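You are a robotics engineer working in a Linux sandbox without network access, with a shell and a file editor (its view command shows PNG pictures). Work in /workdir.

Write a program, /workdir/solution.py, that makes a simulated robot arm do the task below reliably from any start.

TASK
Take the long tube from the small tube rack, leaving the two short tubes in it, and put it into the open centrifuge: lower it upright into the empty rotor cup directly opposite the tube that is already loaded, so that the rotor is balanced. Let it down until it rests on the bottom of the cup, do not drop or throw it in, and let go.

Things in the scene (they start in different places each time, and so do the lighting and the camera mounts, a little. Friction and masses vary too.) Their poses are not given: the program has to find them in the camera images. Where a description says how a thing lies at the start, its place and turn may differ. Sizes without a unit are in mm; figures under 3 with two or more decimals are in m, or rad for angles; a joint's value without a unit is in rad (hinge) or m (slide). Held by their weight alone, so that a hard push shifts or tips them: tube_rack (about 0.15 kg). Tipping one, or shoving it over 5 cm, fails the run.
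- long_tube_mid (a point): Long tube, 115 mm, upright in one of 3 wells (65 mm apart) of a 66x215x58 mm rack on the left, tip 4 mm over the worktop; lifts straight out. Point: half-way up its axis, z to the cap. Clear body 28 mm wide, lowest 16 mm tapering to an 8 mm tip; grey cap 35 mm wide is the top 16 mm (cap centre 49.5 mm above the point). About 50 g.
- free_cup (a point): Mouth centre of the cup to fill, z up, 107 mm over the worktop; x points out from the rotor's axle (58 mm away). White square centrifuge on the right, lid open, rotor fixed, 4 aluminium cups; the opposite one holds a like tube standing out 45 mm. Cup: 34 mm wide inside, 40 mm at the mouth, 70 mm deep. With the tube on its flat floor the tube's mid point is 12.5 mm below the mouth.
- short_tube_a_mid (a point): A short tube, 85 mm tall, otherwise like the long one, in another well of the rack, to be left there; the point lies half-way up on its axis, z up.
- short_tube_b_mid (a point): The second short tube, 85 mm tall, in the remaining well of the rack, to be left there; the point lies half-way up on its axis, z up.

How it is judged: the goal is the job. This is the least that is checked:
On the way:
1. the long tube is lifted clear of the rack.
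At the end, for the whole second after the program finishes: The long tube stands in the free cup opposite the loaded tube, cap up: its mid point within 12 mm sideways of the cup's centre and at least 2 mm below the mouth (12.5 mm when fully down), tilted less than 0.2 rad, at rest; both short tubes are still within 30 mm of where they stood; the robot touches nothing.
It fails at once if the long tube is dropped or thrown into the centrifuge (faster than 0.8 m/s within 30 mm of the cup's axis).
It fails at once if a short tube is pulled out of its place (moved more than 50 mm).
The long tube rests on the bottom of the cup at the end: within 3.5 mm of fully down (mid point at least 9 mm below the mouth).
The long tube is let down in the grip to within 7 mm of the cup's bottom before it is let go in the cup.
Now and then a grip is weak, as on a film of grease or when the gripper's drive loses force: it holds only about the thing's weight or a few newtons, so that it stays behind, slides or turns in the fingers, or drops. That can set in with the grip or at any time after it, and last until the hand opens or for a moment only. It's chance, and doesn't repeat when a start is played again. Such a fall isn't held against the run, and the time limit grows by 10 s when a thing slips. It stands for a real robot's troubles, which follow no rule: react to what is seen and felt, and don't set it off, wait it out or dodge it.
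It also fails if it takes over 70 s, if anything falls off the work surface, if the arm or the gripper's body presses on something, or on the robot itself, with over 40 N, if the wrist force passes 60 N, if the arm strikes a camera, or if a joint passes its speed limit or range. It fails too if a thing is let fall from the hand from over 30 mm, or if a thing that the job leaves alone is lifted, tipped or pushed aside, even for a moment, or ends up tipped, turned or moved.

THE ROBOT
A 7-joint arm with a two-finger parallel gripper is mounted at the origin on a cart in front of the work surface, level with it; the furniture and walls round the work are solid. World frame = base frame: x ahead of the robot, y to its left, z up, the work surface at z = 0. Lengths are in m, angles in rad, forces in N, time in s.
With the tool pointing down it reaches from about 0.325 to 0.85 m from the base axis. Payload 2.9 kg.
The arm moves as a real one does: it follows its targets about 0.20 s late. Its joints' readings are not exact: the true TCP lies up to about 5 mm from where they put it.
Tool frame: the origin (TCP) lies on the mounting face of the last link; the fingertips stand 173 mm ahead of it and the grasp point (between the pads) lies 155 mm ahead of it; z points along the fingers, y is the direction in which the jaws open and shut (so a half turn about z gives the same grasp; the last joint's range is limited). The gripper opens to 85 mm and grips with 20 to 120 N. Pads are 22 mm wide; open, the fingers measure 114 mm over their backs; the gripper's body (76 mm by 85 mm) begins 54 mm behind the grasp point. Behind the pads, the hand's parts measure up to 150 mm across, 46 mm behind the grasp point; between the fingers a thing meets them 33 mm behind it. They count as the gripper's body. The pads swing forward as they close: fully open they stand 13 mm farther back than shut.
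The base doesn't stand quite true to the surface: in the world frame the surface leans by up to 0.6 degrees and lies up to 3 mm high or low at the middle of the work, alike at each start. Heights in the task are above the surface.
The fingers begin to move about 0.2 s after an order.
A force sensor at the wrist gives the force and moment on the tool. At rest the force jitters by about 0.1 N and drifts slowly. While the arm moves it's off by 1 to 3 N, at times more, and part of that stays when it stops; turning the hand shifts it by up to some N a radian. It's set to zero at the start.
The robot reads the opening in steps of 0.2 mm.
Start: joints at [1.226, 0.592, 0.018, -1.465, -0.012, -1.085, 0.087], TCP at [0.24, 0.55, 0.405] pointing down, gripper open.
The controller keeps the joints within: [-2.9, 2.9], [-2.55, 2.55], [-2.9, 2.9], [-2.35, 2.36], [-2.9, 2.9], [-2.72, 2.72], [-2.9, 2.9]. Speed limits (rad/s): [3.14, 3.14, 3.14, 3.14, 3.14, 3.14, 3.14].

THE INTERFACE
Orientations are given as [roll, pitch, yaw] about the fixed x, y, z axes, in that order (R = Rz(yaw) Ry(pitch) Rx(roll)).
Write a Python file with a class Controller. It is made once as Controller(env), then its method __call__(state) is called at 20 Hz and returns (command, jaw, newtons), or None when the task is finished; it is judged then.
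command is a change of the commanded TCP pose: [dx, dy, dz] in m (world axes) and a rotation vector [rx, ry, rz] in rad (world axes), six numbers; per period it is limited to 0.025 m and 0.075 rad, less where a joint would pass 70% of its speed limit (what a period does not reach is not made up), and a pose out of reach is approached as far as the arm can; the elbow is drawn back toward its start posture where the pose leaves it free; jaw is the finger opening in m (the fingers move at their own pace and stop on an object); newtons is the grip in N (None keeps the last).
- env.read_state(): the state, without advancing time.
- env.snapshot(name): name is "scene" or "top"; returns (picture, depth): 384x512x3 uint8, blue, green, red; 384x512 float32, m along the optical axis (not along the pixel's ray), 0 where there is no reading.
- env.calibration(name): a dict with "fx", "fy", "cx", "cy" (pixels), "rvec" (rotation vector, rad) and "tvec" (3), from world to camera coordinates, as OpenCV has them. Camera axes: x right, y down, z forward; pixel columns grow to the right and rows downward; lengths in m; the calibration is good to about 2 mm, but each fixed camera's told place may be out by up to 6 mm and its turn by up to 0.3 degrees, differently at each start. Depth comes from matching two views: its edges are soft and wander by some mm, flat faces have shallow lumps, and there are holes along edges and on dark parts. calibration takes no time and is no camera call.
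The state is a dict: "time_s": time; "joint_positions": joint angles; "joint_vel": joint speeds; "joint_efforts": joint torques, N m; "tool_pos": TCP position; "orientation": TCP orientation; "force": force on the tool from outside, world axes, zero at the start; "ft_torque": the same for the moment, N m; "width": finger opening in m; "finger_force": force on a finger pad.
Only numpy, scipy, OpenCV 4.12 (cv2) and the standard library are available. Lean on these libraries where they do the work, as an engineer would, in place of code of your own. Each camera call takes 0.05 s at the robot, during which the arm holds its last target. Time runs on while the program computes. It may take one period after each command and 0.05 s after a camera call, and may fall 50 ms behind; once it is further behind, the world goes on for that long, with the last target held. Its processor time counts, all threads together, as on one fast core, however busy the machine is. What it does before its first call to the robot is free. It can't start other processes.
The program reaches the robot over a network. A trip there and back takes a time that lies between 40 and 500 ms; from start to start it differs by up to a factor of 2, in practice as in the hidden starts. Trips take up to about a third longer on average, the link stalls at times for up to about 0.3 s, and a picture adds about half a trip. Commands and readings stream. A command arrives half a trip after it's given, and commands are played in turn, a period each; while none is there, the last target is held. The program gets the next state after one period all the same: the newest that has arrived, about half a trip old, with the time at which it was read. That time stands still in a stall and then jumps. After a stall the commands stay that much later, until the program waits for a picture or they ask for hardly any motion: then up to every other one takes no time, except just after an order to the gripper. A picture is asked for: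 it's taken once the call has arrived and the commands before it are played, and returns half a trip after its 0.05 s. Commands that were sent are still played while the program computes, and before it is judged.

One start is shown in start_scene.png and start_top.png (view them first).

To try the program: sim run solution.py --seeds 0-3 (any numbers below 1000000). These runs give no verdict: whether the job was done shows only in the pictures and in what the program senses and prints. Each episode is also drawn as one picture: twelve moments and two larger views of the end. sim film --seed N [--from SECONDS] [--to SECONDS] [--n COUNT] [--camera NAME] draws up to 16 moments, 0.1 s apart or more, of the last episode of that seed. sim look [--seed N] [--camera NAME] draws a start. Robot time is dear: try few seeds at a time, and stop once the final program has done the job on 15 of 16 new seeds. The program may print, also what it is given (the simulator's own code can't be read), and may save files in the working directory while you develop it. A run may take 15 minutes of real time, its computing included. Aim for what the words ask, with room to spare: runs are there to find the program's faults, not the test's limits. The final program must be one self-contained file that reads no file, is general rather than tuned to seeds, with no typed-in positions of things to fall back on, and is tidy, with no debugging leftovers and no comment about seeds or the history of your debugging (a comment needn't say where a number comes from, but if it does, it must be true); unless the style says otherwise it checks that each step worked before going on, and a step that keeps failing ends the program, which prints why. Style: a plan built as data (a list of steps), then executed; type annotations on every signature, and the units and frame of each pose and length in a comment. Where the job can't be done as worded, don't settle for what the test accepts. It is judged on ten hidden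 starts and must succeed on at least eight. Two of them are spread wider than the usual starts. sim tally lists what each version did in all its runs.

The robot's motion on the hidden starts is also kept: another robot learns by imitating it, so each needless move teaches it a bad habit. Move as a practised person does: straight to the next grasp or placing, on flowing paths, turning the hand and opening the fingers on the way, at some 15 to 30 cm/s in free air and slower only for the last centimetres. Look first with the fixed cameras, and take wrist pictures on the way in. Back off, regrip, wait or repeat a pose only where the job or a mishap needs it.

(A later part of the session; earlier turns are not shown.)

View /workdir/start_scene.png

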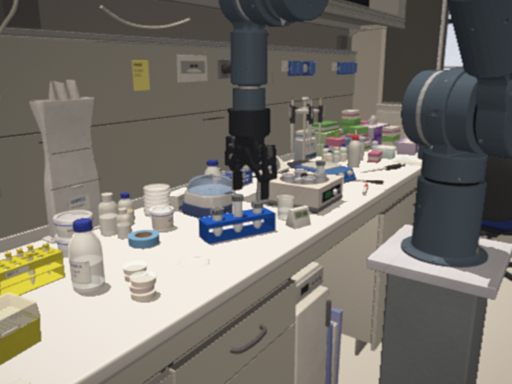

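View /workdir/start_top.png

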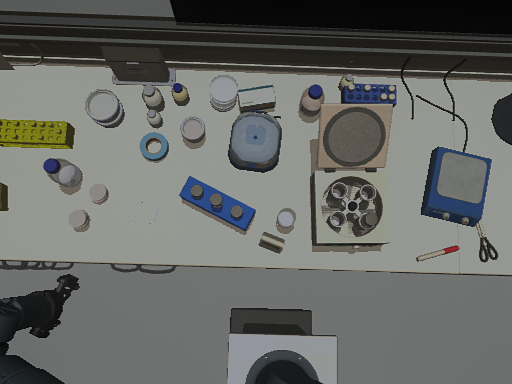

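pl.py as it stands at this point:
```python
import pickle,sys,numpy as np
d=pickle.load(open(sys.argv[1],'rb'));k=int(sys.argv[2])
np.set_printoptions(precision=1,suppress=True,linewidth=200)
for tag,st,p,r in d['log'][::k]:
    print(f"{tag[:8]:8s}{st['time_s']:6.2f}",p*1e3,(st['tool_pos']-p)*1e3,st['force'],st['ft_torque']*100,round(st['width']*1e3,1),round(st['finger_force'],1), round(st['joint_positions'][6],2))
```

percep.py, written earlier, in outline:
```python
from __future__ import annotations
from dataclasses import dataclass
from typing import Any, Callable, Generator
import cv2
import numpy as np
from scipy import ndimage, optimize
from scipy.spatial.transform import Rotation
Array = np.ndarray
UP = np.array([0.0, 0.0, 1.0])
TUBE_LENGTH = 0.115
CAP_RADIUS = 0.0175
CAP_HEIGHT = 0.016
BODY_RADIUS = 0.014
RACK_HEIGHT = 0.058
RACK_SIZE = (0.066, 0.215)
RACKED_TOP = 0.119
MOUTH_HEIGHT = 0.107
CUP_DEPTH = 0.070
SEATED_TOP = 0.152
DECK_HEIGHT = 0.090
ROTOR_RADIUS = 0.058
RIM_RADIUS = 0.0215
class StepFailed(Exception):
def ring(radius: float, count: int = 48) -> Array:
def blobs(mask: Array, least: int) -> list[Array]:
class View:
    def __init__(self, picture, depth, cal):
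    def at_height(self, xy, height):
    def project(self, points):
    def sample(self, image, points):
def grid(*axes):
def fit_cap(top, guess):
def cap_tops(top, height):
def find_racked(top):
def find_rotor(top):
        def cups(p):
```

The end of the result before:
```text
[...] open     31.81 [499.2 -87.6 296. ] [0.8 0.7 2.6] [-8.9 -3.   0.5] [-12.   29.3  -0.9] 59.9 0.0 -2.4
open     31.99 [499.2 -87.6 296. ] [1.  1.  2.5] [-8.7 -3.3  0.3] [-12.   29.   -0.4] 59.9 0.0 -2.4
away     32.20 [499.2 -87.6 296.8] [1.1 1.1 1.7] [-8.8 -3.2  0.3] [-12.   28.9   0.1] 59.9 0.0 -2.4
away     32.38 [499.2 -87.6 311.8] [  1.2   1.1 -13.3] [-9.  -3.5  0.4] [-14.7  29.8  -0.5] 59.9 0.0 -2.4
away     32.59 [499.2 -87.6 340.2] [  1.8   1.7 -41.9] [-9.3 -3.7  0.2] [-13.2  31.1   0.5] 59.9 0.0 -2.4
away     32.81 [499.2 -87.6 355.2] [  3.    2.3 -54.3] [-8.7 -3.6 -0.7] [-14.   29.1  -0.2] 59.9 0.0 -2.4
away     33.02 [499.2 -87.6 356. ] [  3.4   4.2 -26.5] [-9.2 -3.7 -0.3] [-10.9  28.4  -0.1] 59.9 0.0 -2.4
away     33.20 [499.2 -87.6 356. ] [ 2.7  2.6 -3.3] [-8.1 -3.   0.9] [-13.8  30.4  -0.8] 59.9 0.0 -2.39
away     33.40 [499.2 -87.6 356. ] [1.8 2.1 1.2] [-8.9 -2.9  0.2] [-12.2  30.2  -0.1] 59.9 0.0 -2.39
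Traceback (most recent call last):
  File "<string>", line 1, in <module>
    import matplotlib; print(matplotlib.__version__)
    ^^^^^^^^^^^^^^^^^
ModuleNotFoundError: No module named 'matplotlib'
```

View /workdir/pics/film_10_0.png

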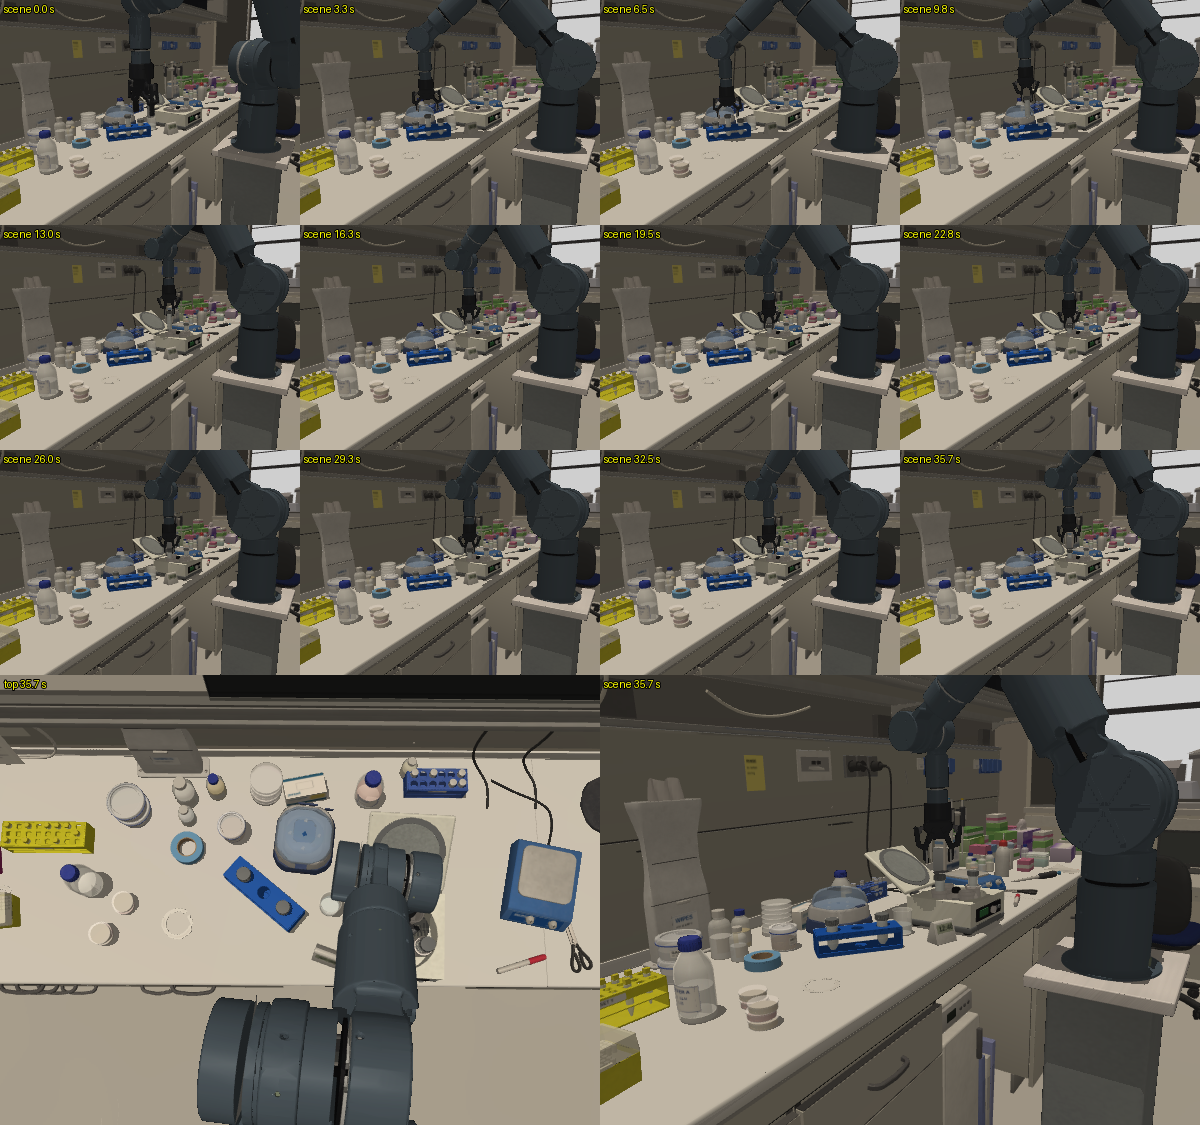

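```bash
cd /workdir; for f in 2806 3909 1865; do echo $f; python3 pl.py logs/e$f.pkl 6 | grep -E '^(close|insert|rest)' | cut -c1-125; done
cat > v3.py <<'E'
from percep import *
import pickle,glob
rows=[]
for f in sorted(glob.glob('logs/e*.pkl')):
    d=pickle.load(open(f,'rb'));r=[];r2=[]
    for tag,n,p,c,st in d['pics']:
        if n!='scene':continue
        v=View(*p,c);ce=d['cap']+UP*.01 if tag in('hover','down','close') else d['cup']+UP*.05
        u,w=v.project(ce).round().astype(int);s=np.s_[w-35:w+35,u-35:u+35]
        r.append(cv2.resize(p[0][s],None,fx=5,fy=5,interpolation=cv2.INTER_NEAREST))
        z=(ce-v.eye)@v.rot[2]
        h=cv2.applyColorMap(np.clip((p[1][s]-z+.06)/.12*255,0,255).astype('u1'),cv2.COLORMAP_TURBO);h[p[1][s]==0]=0
        r2.append(cv2.resize(h,None,fx=5,fy=5,interpolation=cv2.INTER_NEAREST))
    rows.append(np.hstack([r[0],r2[0],r[1],r[2],r[3]]))
cv2.imwrite('a.png',np.vstack(rows))
E
python3 v3.py
```

View /workdir/a.png

```text
2806
close     5.31 [499.2 280.7 266. ] [1.7 1.6 2.9] [2.3 5.9 0.1] [ 2.5 -0.9 -6.7] 85.0 0.0 -1.59
close     6.03 [499.2 280.7 266. ] [1.4 1.5 2.1] [2.2 5.6 0.2] [ 2.1 -2.  -6.7] 85.0 0.0 -1.6
close     6.31 [499.2 280.7 266. ] [1.9 1.7 2.9] [ 2.2  5.8 -0. ] [ 1.4 -1.1 -6.7] 64.6 0.0 -1.6
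close     6.64 [499.2 280.7 266. ] [2.  1.8 2.2] [ 2.4  5.9 -0.4] [ 1.7 -2.6 -7.2] 34.0 29.9 -1.61
close     6.92 [499.2 280.7 266. ] [2.1 2.  2.3] [ 2.4  6.1 -0.5] [ 2.2 -1.4 -7.7] 34.0 29.9 -1.61
close     7.23 [499.2 280.7 266. ] [1.7 1.7 2.4] [ 2.5  5.6 -0.7] [ 2.  -1.4 -7.3] 34.0 29.9 -1.62
close     7.53 [499.2 280.7 266. ] [1.8 1.7 2.4] [ 2.3  5.8 -0.8] [ 1.4 -1.3 -7.5] 34.0 29.9 -1.62
insert   13.43 [ 635.9 -209.5  376. ] [1.7 1.6 3.2] [ 2.6  5.9 -0.3] [ 1.9 -2.7 -7. ] 34.0 29.9 -2.43
insert   13.75 [ 635.9 -209.5  370. ] [1.7 1.6 8.8] [ 2.8  5.7 -0.1] [ 1.7 -3.  -7.2] 34.0 29.9 -2.43
insert   14.05 [ 635.9 -209.5  364. ] [ 1.6  1.6 12.5] [ 2.7  5.7 -0.3] [ 1.9 -2.7 -7.4] 34.0 29.9 -2.43
insert   14.31 [ 635.9 -209.5  358. ] [ 1.7  1.6 16.3] [ 2.6  5.8 -0.4] [ 1.5 -1.8 -7. ] 34.0 29.9 -2.43
insert   14.63 [ 635.9 -209.5  352. ] [ 1.6  1.7 14.6] [ 2.7  6.1 -0.7] [ 2.2 -1.3 -7.1] 34.0 29.9 -2.43
insert   14.94 [ 635.9 -209.5  346. ] [ 1.7  1.6 12.3] [ 2.1  5.6 -0.7] [ 1.8 -2.5 -7.1] 34.0 29.9 -2.42
insert   15.22 [ 635.9 -209.5  340. ] [ 1.7  1.6 12.9] [ 2.4  5.5 -0.9] [-5.5 -9.1 -7.1] 34.0 29.9 -2.42
insert   15.53 [ 635.9 -209.5  334. ] [ 1.8  1.5 12.6] [ 3.2  5.1 -0.1] [-21.6 -24.7  -6.8] 34.0 29.9 -2.42
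insert   15.85 [ 635.9 -209.5  328. ] [ 1.8  1.5 12.3] [ 3.8  4.6 -0. ] [-34.9 -42.5  -6.3] 34.0 29.9 -2.42
insert   16.12 [ 635.9 -209.5  322. ] [ 1.7  1.5 13. ] [ 3.8  3.9 -0.3] [-39.7 -46.5  -6.6] 34.0 29.9 -2.42
insert   16.45 [ 635.9 -209.5  316. ] [ 1.7  1.6 12.5] [4.5 4.1 0. ] [-46.1 -52.2  -5.7] 34.0 30.0 -2.42
insert   16.73 [ 635.9 -209.5  310. ] [ 1.7  1.5 13. ] [4.4 4.2 0.2] [-51.3 -56.4  -6.5] 34.0 30.0 -2.42
insert   17.04 [ 635.9 -209.5  307. ] [1.7 1.5 9.7] [4.8 3.1 0.3] [-59.4 -64.3  -6.6] 34.0 30.0 -2.42
insert   17.33 [ 635.9 -209.5  304.6] [1.7 1.6 6.8] [ 5.1  2.7 -0.3] [-69.  -74.1  -6.2] 34.0 30.0 -2.42
insert   17.62 [ 635.9 -209.5  302.2] [1.7 1.5 6.8] [5.3 3.  0.6] [-72.1 -76.5  -6.2] 34.0 30.0 -2.42
insert   17.93 [ 635.9 -209.5  299.8] [1.7 1.5 6.7] [6.  3.3 0.6] [-75.7 -84.6  -5.5] 34.0 30.0 -2.42
insert   18.25 [ 635.9 -209.5  297.4] [2.  2.  6.5] [6.4 1.8 1.2] [-90.  -89.4  -5.4] 34.0 30.0 -2.42
insert   18.54 [ 635.9 -209.5  295. ] [1.9 2.1 6.5] [5.5 2.2 1.2] [-83.1 -85.   -5.7] 34.0 30.0 -2.42
rest     18.84 [ 635.9 -209.5  293. ] [1.8 1.4 6.6] [5.  4.4 7. ] [-43.9 -68.3  -6.3] 34.0 30.5 -2.42
rest     19.12 [ 635.9 -209.5  293. ] [2.2 0.9 6.4] [ 2.6  4.2 20.2] [-39.8 -18.9  -7. ] 34.0 31.5 -2.42
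rest     19.44 [ 635.9 -209.5  293. ] [2.6 0.5 6.3] [ 2.6  5.1 26.6] [-37.1  -5.   -8.2] 34.0 31.9 -2.42
rest     19.73 [ 635.9 -209.5  293. ] [2.6 0.5 6.3] [ 2.3  5.  27. ] [-38.2  -2.1  -7.1] 34.0 32.0 -2.42
rest     20.04 [ 635.9 -209.5  293. ] [2.6 0.5 6.3] [ 2.3  4.8 27.5] [-37.6  -2.9  -7.5] 34.0 32.0 -2.42
3909
close     5.45 [417.1 391.  266. ] [1.4 1.3 2. ] [-0.1  2.1  0.1] [-2. -1.  3.] 85.0 0.0 -1.38
close     5.73 [417.1 391.  266. ] [1.8 1.7 2.8] [-0.   1.9  0.2] [-2.3 -0.5  2.9] 73.8 0.0 -1.38
close     6.07 [417.1 391.  266. ] [1.9 1.9 2.2] [-0.8  1.9  1. ] [-14.   12.1   3.3] 34.1 29.7 -1.39
close     6.37 [417.1 391.  266. ] [2.  2.  2.3] [-0.4  1.9 -0.3] [-13.4   7.2   3. ] 34.1 29.8 -1.39
close     6.67 [417.1 391.  266. ] [1.8 1.8 2.4] [-0.3  2.  -0.7] [-3.7 -1.   2.8] 34.1 29.9 -1.4
close     6.97 [417.1 391.  266. ] [1.7 1.7 2.4] [-0.   2.1 -0.5] [-2.7 -0.9  2.5] 34.1 29.9 -1.4
insert   12.98 [450.1 -98.4 375. ] [1.7 1.6 5.1] [-0.2  1.8 -0.8] [-2.6 -1.5  1.9] 34.0 30.0 -2.45
insert   13.28 [450.1 -98.4 369. ] [ 1.7  1.6 10.7] [-0.1  2.5 -0.2] [-2.6 -1.6  2.9] 34.0 30.0 -2.45
insert   13.57 [450.1 -98.4 363. ] [ 1.6  1.5 14.4] [-0.4  2.  -0.8] [-2.8 -1.5  4. ] 34.0 30.0 -2.45
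insert   13.88 [450.1 -98.4 357. ] [ 1.7  1.5 13.2] [-0.3  2.4 -0.8] [-2.4 -0.8  2.8] 34.0 30.0 -2.45
insert   14.18 [450.1 -98.4 351. ] [ 1.8  1.3 12.5] [ 0.1  2.2 -0.4] [-3.1 -1.   2. ] 34.0 30.0 -2.45
insert   14.47 [450.1 -98.4 345. ] [ 1.8  1.2 12.8] [-0.4  2.1 -0.6] [-3.5 -1.5  2.9] 34.0 30.0 -2.45
insert   14.78 [450.1 -98.4 339. ] [ 1.7  1.5 12.3] [-0.4  2.4 -0.6] [-3.6 -1.4  2.7] 34.0 30.0 -2.46
insert   15.06 [450.1 -98.4 333. ] [ 1.8  1.5 12.8] [-0.3  1.9 -0.1] [-7.5 -6.8  3.9] 34.0 30.0 -2.46
insert   15.38 [450.1 -98.4 327. ] [ 1.9  1.6 12.6] [ 0.5  2.6 -0.1] [-10.  -24.    3.7] 34.0 29.9 -2.46
insert   15.68 [450.1 -98.4 321. ] [ 1.8  1.6 12.5] [ 1.3  2.6 -0.3] [ -6.7 -31.2   3.6] 34.0 29.9 -2.46
insert   15.97 [450.1 -98.4 315. ] [ 1.7  1.6 12.5] [ 1.4  1.9 -0.3] [ -7.4 -33.8   3.1] 34.0 29.9 -2.46
insert   16.27 [450.1 -98.4 309. ] [ 1.7  1.6 12.5] [ 1.1  1.5 -0.3] [ -7.7 -34.5   3.5] 34.0 29.9 -2.46
insert   16.58 [450.1 -98.4 306.6] [1.7 1.6 8.7] [ 1.1  1.8 -0.3] [-10.  -34.9   3.8] 34.0 29.9 -2.46
insert   16.79 [450.1 -98.4 304.2] [1.7 1.6 7.3] [ 1.   1.5 -0.6] [ -9.3 -37.2   3. ] 34.0 29.9 -2.47
insert   17.16 [450.1 -98.4 301.8] [1.7 1.6 6.8] [ 0.6  1.7 -0.3] [-12.1 -34.7   2.9] 34.0 29.9 -2.47
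insert   17.48 [450.1 -98.4 299.4] [1.7 1.6 6.9] [ 1.2  1.7 -0.8] [-14.7 -32.3   2.7] 34.0 29.9 -2.47
insert   17.77 [450.1 -98.4 297. ] [1.7 1.6 7. ] [ 1.   1.4 -0.6] [-16.1 -32.8   3.3] 34.0 29.9 -2.47
insert   18.08 [450.1 -98.4 294.6] [1.7 1.6 6.9] [ 1.3  1.6 -0. ] [-18.7 -33.7   3.8] 34.0 29.9 -2.47
insert   18.38 [450.1 -98.4 292.2] [1.7 1.6 6.9] [1.5 1.2 0. ] [-21.1 -32.7   4. ] 34.0 29.9 -2.47
rest     18.67 [450.1 -98.4 291.8] [2.4 0.9 6.6] [-0.1  1.7 22.8] [-17.4  22.2   3.1] 34.1 31.8 -2.47
rest     18.97 [450.1 -98.4 291.8] [ 3.4 -0.1  6.2] [-1.   1.5 44.5] [-38.2  66.4   3.7] 34.1 33.8 -2.47
rest     19.27 [450.1 -98.4 291.8] [ 3.6 -0.2  6.2] [-1.4  0.8 46.8] [-45.6  73.9   4. ] 34.1 34.1 -2.47
rest     19.56 [450.1 -98.4 291.8] [ 3.6 -0.2  6.2] [-1.4  1.1 47.1] [-45.6  74.2   4.9] 34.1 34.1 -2.47
rest     19.88 [450.1 -98.4 291.8] [ 3.6 -0.2  6.2] [-1.5  1.1 47.6] [-46.   73.4   3.8] 34.1 34.2 -2.47
1865
close     7.01 [400.1 186.5 266. ] [1.4 1.5 2.2] [-1.6  0.2 -0.4] [-0.2  2.7  1.6] 85.0 0.0 -1.66
close     7.32 [400.1 186.5 266. ] [1.8 1.7 2.4] [-1.9  0.3 -0.4] [-1.3  3.   1.3] 85.0 0.0 -1.66
close     7.62 [400.1 186.5 266. ] [2.1 1.8 2.4] [-1.5  0.2 -0.6] [-1.1  2.   0.8] 58.6 0.0 -1.66
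close     7.91 [400.1 186.5 266. ] [2.3 1.9 2.3] [-1.8  0.1  0.5] [-5.1  9.1  1.5] 34.0 29.8 -1.67
close     8.22 [400.1 186.5 266. ] [1.8 1.7 2.4] [-1.4  0.4 -1. ] [ 3.2 -7.2  1.5] 34.0 29.9 -1.68
close     8.51 [400.1 186.5 266. ] [1.7 1.7 2.4] [-1.3  0.1 -1. ] [ 4.8 -5.7  1.1] 34.0 29.9 -1.68
insert   14.93 [ 542.2 -282.3  376. ] [1.6 1.6 5.4] [-2.   0.3 -0.9] [-1.5  1.4  0.7] 34.0 29.9 -2.53
insert   15.28 [ 542.2 -282.3  370. ] [ 1.7  1.6 11.3] [-1.8  0.2 -1.2] [-1.6  0.6  1.5] 34.0 29.9 -2.53
insert   15.59 [ 542.2 -282.3  364. ] [ 1.8  1.6 16.6] [-1.9  0.1 -1.3] [-2.6  0.5  1.2] 34.0 29.9 -2.53
insert   15.87 [ 542.2 -282.3  358. ] [ 1.6  1.6 19.6] [-1.4  0.2 -1. ] [-1.1  0.7  1. ] 34.0 29.9 -2.53
insert   16.18 [ 542.2 -282.3  352. ] [ 1.7  1.6 19.2] [-1.3 -0.3 -1.4] [-1.4  1.   0.9] 34.0 29.9 -2.53
insert   16.48 [ 542.2 -282.3  346. ] [ 1.7  1.6 16.6] [-1.6  0.2 -1.1] [-1.2  0.5  1. ] 34.0 29.9 -2.53
insert   16.78 [ 542.2 -282.3  340. ] [ 1.7  1.6 16.5] [-1.5  0.4 -1.1] [-1.6  0.8  1.6] 34.0 29.9 -2.52
insert   17.08 [ 542.2 -282.3  334. ] [ 1.7  1.6 16.5] [-1.2  0.8 -0.2] [-5.5 -5.   1.3] 34.0 29.9 -2.52
insert   17.38 [ 542.2 -282.3  328. ] [ 1.8  1.5 16.6] [-0.9 -0.5 -0.4] [-16.4 -23.    1. ] 34.0 29.9 -2.52
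insert   17.68 [ 542.2 -282.3  322. ] [ 1.8  1.6 16.7] [ 0.2 -1.  -0.2] [-21.2 -41.4   0.2] 34.0 30.0 -2.52
insert   17.99 [ 542.2 -282.3  316. ] [ 1.8  1.6 16.4] [ 0.8 -0.3 -0.4] [-20.5 -54.2  -0.2] 34.0 30.0 -2.52
insert   18.29 [ 542.2 -282.3  310. ] [ 1.8  1.6 16.4] [1.5 0.2 0.1] [-19.6 -69.6   0.1] 34.0 30.0 -2.52
insert   18.59 [ 542.2 -282.3  307. ] [ 1.9  1.6 13.4] [ 2. -0.  0.] [-17.6 -84.6  -0.8] 34.0 30.0 -2.52
insert   18.89 [ 542.2 -282.3  304.6] [1.9 1.6 9.8] [ 2.8 -0.   0. ] [ -14.9 -102.5   -0.4] 34.0 30.1 -2.51
insert   19.18 [ 542.2 -282.3  302.2] [1.9 1.7 8.2] [ 3.  -0.6  0.2] [ -13.2 -121.3   -0.8] 34.0 30.1 -2.51
insert   19.48 [ 542.2 -282.3  299.8] [1.9 1.6 8.3] [ 3.7 -0.3  0.3] [ -12.7 -127.6    0.2] 34.0 30.1 -2.51
insert   19.79 [ 542.2 -282.3  297.4] [2.  1.6 8.2] [ 4.2 -0.7  0.6] [ -14.6 -129.9   -1.1] 34.0 30.1 -2.51
insert   20.08 [ 542.2 -282.3  295. ] [2.  1.6 8.3] [3.8 0.1 0.5] [ -15.  -132.    -0.9] 34.0 30.1 -2.51
insert   20.36 [ 542.2 -282.3  292.6] [2.1 1.6 8.5] [ 3.6 -0.1  0.3] [ -16.3 -134.4   -1.3] 34.0 30.1 -2.51
rest     20.65 [ 542.2 -282.3  291.8] [2.2 1.1 8.3] [ 1.7  0.9 13.3] [ 23.2 -93.5  -0.7] 34.0 31.2 -2.51
rest     20.99 [ 542.2 -282.3  291.8] [ 2.7 -0.   8.1] [ 0.3  1.5 31.1] [ 42.6 -51.8   0.5] 34.0 32.5 -2.51
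rest     21.27 [ 542.2 -282.3  291.8] [ 3.  -0.8  8. ] [ 0.2  1.4 38.8] [ 50.7 -40.1  -0.7] 34.0 33.0 -2.51
rest     21.58 [ 542.2 -282.3  291.8] [ 3.  -0.9  8. ] [ 0.7  1.6 39.6] [ 59.6 -52.8   0.4] 34.0 33.1 -2.51
rest     21.89 [ 542.2 -282.3  291.8] [ 3.1 -0.9  8. ] [ 0.1  1.1 41.2] [ 48.5 -32.3   0.2] 34.0 33.2 -2.51
```

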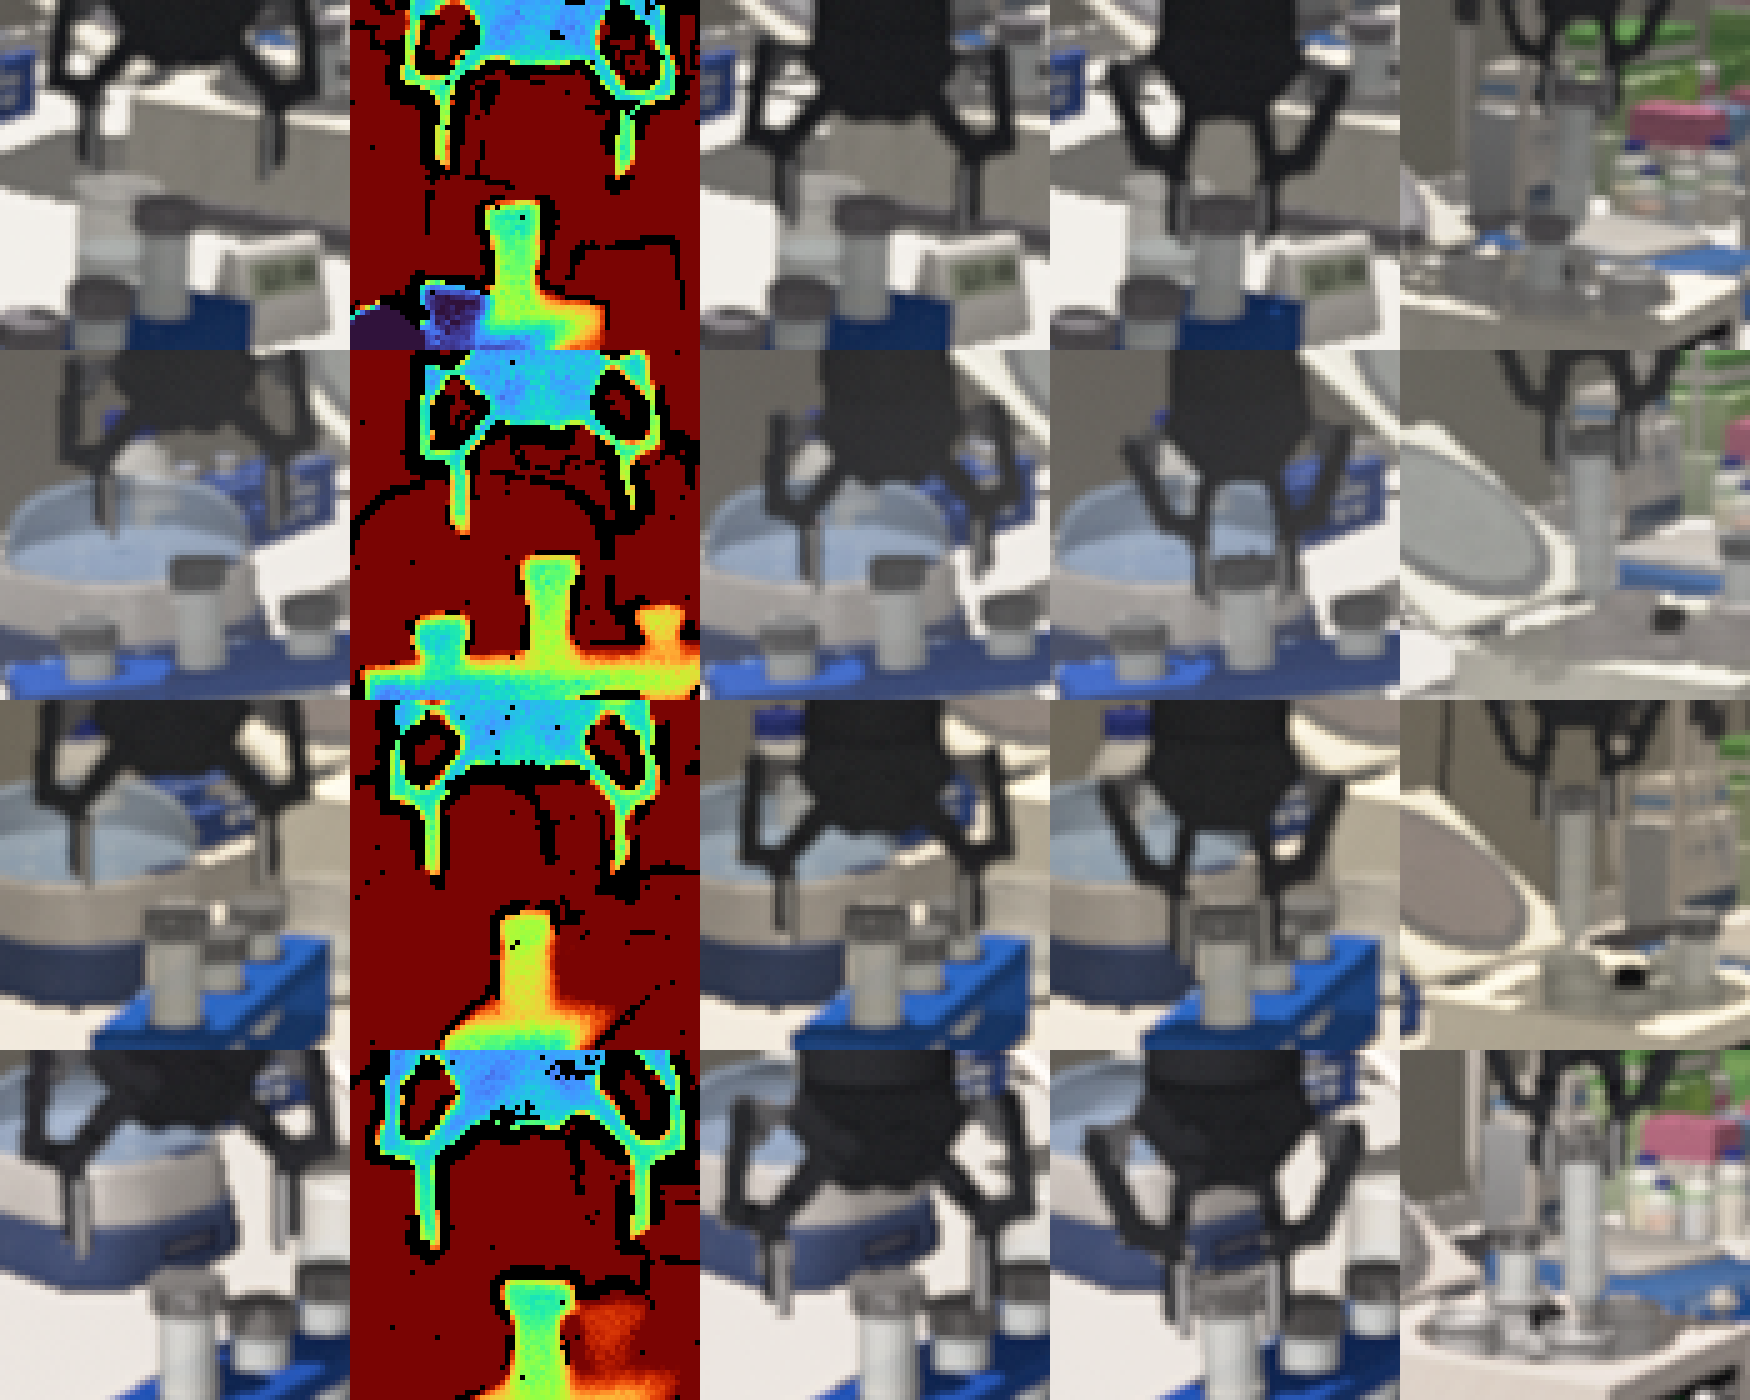

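```bash
cd /workdir; cat > v4.py <<'E'
from percep import *
import pickle,glob
np.set_printoptions(precision=1,suppress=True,linewidth=200)
def frame(v,p):
    away=np.r_[(p-v.eye)[:2],0];away/=np.linalg.norm(away);return np.array([np.cross(UP,away),away,UP])
def mirror(v,c,F,widths,heights,span=.016):
    u=np.arange(-.1,.1001,.0005)
    P=c+u[None,:,None]*F[0]+np.asarray(heights)[:,None,None]*UP
    g=np.linalg.norm(np.gradient(np.log(np.maximum(v.sample(v.colour,P),0)+20),axis=1),axis=-1)
    s=np.flatnonzero(abs(u)<=span);w=np.round(np.asarray(widths)/.0005).astype(int)
    sc=np.sqrt(g[:,s[:,None]+w]*g[:,s[:,None]-w]).sum((0,2))
    return u[s[np.argmax(sc)]]
def front(v,c,F,hw,z0,z1,r0,r1):
    L=(v.points-c)@F.T
    m=(abs(L[...,0])<hw)&(L[...,2]>z0)&(L[...,2]<z1)&(L[...,1]>r0)&(L[...,1]<r1)
    return L[m]
for f in sorted(glob.glob('logs/e*.pkl')):
    d=pickle.load(open(f,'rb'));print(f)
    for tag,n,p,c,st in d['pics']:
        if n!='scene':continue
        v=View(*p,c);R=Rotation.from_euler('xyz',st['orientation']);g=st['tool_pos']+R.apply([0,0,.155]);F=frame(v,g)
        hl=mirror(v,g,F,np.arange(.02,.075,.0005),np.arange(0,.1,.002))
        B=front(v,g+hl*F[0],F,.02,.065,.10,-.07,.0);hr=np.median(B[:,1])
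        hd=front(v,g,F,.09,.02,.1,-.06,.03)[:,0].mean()
        t=np.r_[d['cap'][:2],.111] if tag in('hover','down','close') else g if tag=='carry' else np.r_[d['cup'][:2],.144]
        T=front(v,t,F,.03,-.04,-.022 if tag!='down' else -.01,-.035,.02)
        if not len(T):continue
        td=T[:,0].mean();tr=np.median(T[abs(T[:,0]-td)<.007,1])
        t2=t+td*F[0]
        tl=td+mirror(v,t2,F,[.0135,.014,.0145],np.arange(-.04,-.012,.002),.005)
        tl2=td+mirror(v,t2,F,[.0135,.014,.0145],np.arange(-.085,-.05,.002),.008) if tag=='carry' else np.nan
        z=np.arange(-.03,.015,.0005);P=t+tl*F[0]+tr*F[1]+z[:,None,None]*UP+np.linspace(-.008,.008,7)[None,:,None]*F[0]
        pr=np.log(v.sample(v.grey,P).mean(1));ze=z[np.argmin(np.gradient(ndimage.gaussian_filter1d(pr,3)))]
        o=(t-g)@F.T
        print(f'{tag:6s} hand lat {hl*1e3:5.1f} (d {hd*1e3:5.1f}) rng {hr*1e3:5.1f} | tube lat {tl*1e3:5.1f} (d {td*1e3:5.1f}, low {tl2*1e3:5.1f}) rng {tr*1e3:5.1f} edge {ze*1e3:5.1f}| tube-hand',(o+[tl-hl,tr-hr,ze])*1e3,np.array(st['orientation'])[:2]*1e3)
        if tag=='carry':
            top=d['pics'][0];lc=find_rotor(View(*top[2],top[3]))[2];lc[2]=.144
            T=front(v,lc,F,.025,-.03,.005,-.035,.02);td=T[:,0].mean();print('   loaded',td*1e3,1e3*(td+mirror(v,lc+td*F[0],F,[.0135,.014,.0145],np.arange(-.032,-.012,.002),.005)),1e3*np.median(T[abs(T[:,0]-td)<.007,1]))
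E
python3 v4.py | grep -v '^rotor'
```

```text
logs/e1865.pkl
hover  hand lat  -2.0 (d  -3.8) rng -10.1 | tube lat   7.1 (d   6.6, low   nan) rng -18.0 edge  -2.5| tube-hand [  6.8  -6.3 -34.6] [3139.9   -6.5]
down   hand lat   1.5 (d   0.5) rng  -9.6 | tube lat   6.9 (d   6.4, low   nan) rng -18.5 edge  -2.5| tube-hand [ 5.4 -7.4 -4. ] [-3139.9    -6.5]
close  hand lat   1.0 (d  -2.7) rng  -8.9 | tube lat   4.6 (d   3.1, low   nan) rng -17.8 edge  -2.5| tube-hand [ 1.1 -7.4 -4.9] [3140.2   -6.6]
carry  hand lat   1.0 (d   0.3) rng -12.2 | tube lat   3.4 (d   0.4, low  -0.1) rng  -9.4 edge  -6.0| tube-hand [ 2.4  2.8 -6. ] [3140.2   -6.6]
   loaded 2.962853619065548 5.962853619065634 -15.109711663434176
away   hand lat   1.5 (d  -3.7) rng  -9.3 | tube lat  -8.1 (d  -8.6, low   nan) rng -18.4 edge  -3.5| tube-hand [-11.6  -7.2 -60.9] [3140.8   -7.6]
logs/e2019.pkl
hover  hand lat -10.5 (d -11.0) rng  -9.5 | tube lat -10.3 (d  -8.3, low   nan) rng -14.2 edge -10.0| tube-hand [ -2.4  -3.8 -42.5] [3139.9   -6.1]
down   hand lat  -9.5 (d  -5.1) rng -12.5 | tube lat  -9.0 (d  -9.0, low   nan) rng -13.7 edge -10.0| tube-hand [ -0.1   0.6 -11.3] [-3139.9    -7.4]
close  hand lat -10.5 (d  -9.6) rng -11.1 | tube lat  -5.1 (d  -9.6, low   nan) rng -13.2 edge  -9.5| tube-hand [  2.6  -0.9 -11.9] [3139.4   -6.4]
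carry  hand lat -11.0 (d -14.1) rng -10.2 | tube lat -12.0 (d -15.5, low -16.0) rng -11.4 edge -12.0| tube-hand [ -1.   -1.1 -12. ] [3140.6   -6.9]
   loaded -12.30701874979676 -10.307018749796674 -12.174400398654727
away   hand lat -11.0 (d -13.2) rng -11.2 | tube lat -12.2 (d -14.7, low   nan) rng -13.6 edge -10.5| tube-hand [ -3.5  -0.5 -69.4] [3141.    -7.1]
logs/e2806.pkl
hover  hand lat   0.0 (d  -1.6) rng  -6.9 | tube lat   4.9 (d   2.4, low   nan) rng  -3.6 edge -10.0| tube-hand [  2.5   4.5 -42.3] [3140.2   -6.2]
down   hand lat   1.0 (d   2.9) rng  -7.1 | tube lat   4.9 (d   1.4, low   nan) rng  -3.4 edge -10.5| tube-hand [  3.9   5.2 -11.6] [-3139.2    -6.8]
close  hand lat   0.0 (d  -0.8) rng  -7.0 | tube lat   4.0 (d   0.0, low   nan) rng  -1.9 edge -10.5| tube-hand [  1.7   6.4 -12.9] [3140.7   -6.6]
carry  hand lat   0.0 (d  -4.6) rng -10.4 | tube lat  -1.8 (d   2.2, low  -2.8) rng  -3.6 edge -14.0| tube-hand [ -1.8   6.8 -14. ] [-3141.1    -9.1]
   loaded 1.4451745265280183 2.4451745265281026 -0.1928703076334238
away   hand lat  -0.5 (d   1.4) rng -11.8 | tube lat   1.2 (d   3.2, low   nan) rng  -4.0 edge -15.5| tube-hand [ -0.4   9.3 -74.2] [3141.1   -7.2]
logs/e3909.pkl
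hover  hand lat  -3.0 (d  -2.1) rng -14.6 | tube lat  -2.7 (d  -3.2, low   nan) rng -21.0 edge -11.0| tube-hand [ -1.6  -5.3 -43.1] [3141.1   -6. ]
down   hand lat   0.0 (d   2.0) rng -16.2 | tube lat  -3.1 (d  -3.6, low   nan) rng -21.3 edge  12.5| tube-hand [-2.7 -4.2 11.5] [-3138.7    -5.9]
close  hand lat  -1.0 (d   0.1) rng -15.7 | tube lat  -0.3 (d  -1.8, low   nan) rng -20.4 edge  11.5| tube-hand [-1.9 -3.5  9.1] [3140.    -6.6]
carry  hand lat  -2.5 (d  -2.6) rng -19.5 | tube lat  -4.8 (d  -6.3, low  -7.8) rng -21.7 edge -14.5| tube-hand [ -2.3  -2.2 -14.5] [-3141.2    -8.4]
   loaded -3.503834217139434 -3.503834217139351 -20.47130708060434
away   hand lat  -3.0 (d  -3.4) rng -20.9 | tube lat  -2.4 (d  -6.9, low   nan) rng -15.0 edge -16.0| tube-hand [ -1.7   7.8 -74.1] [3140.5   -6.5]
```

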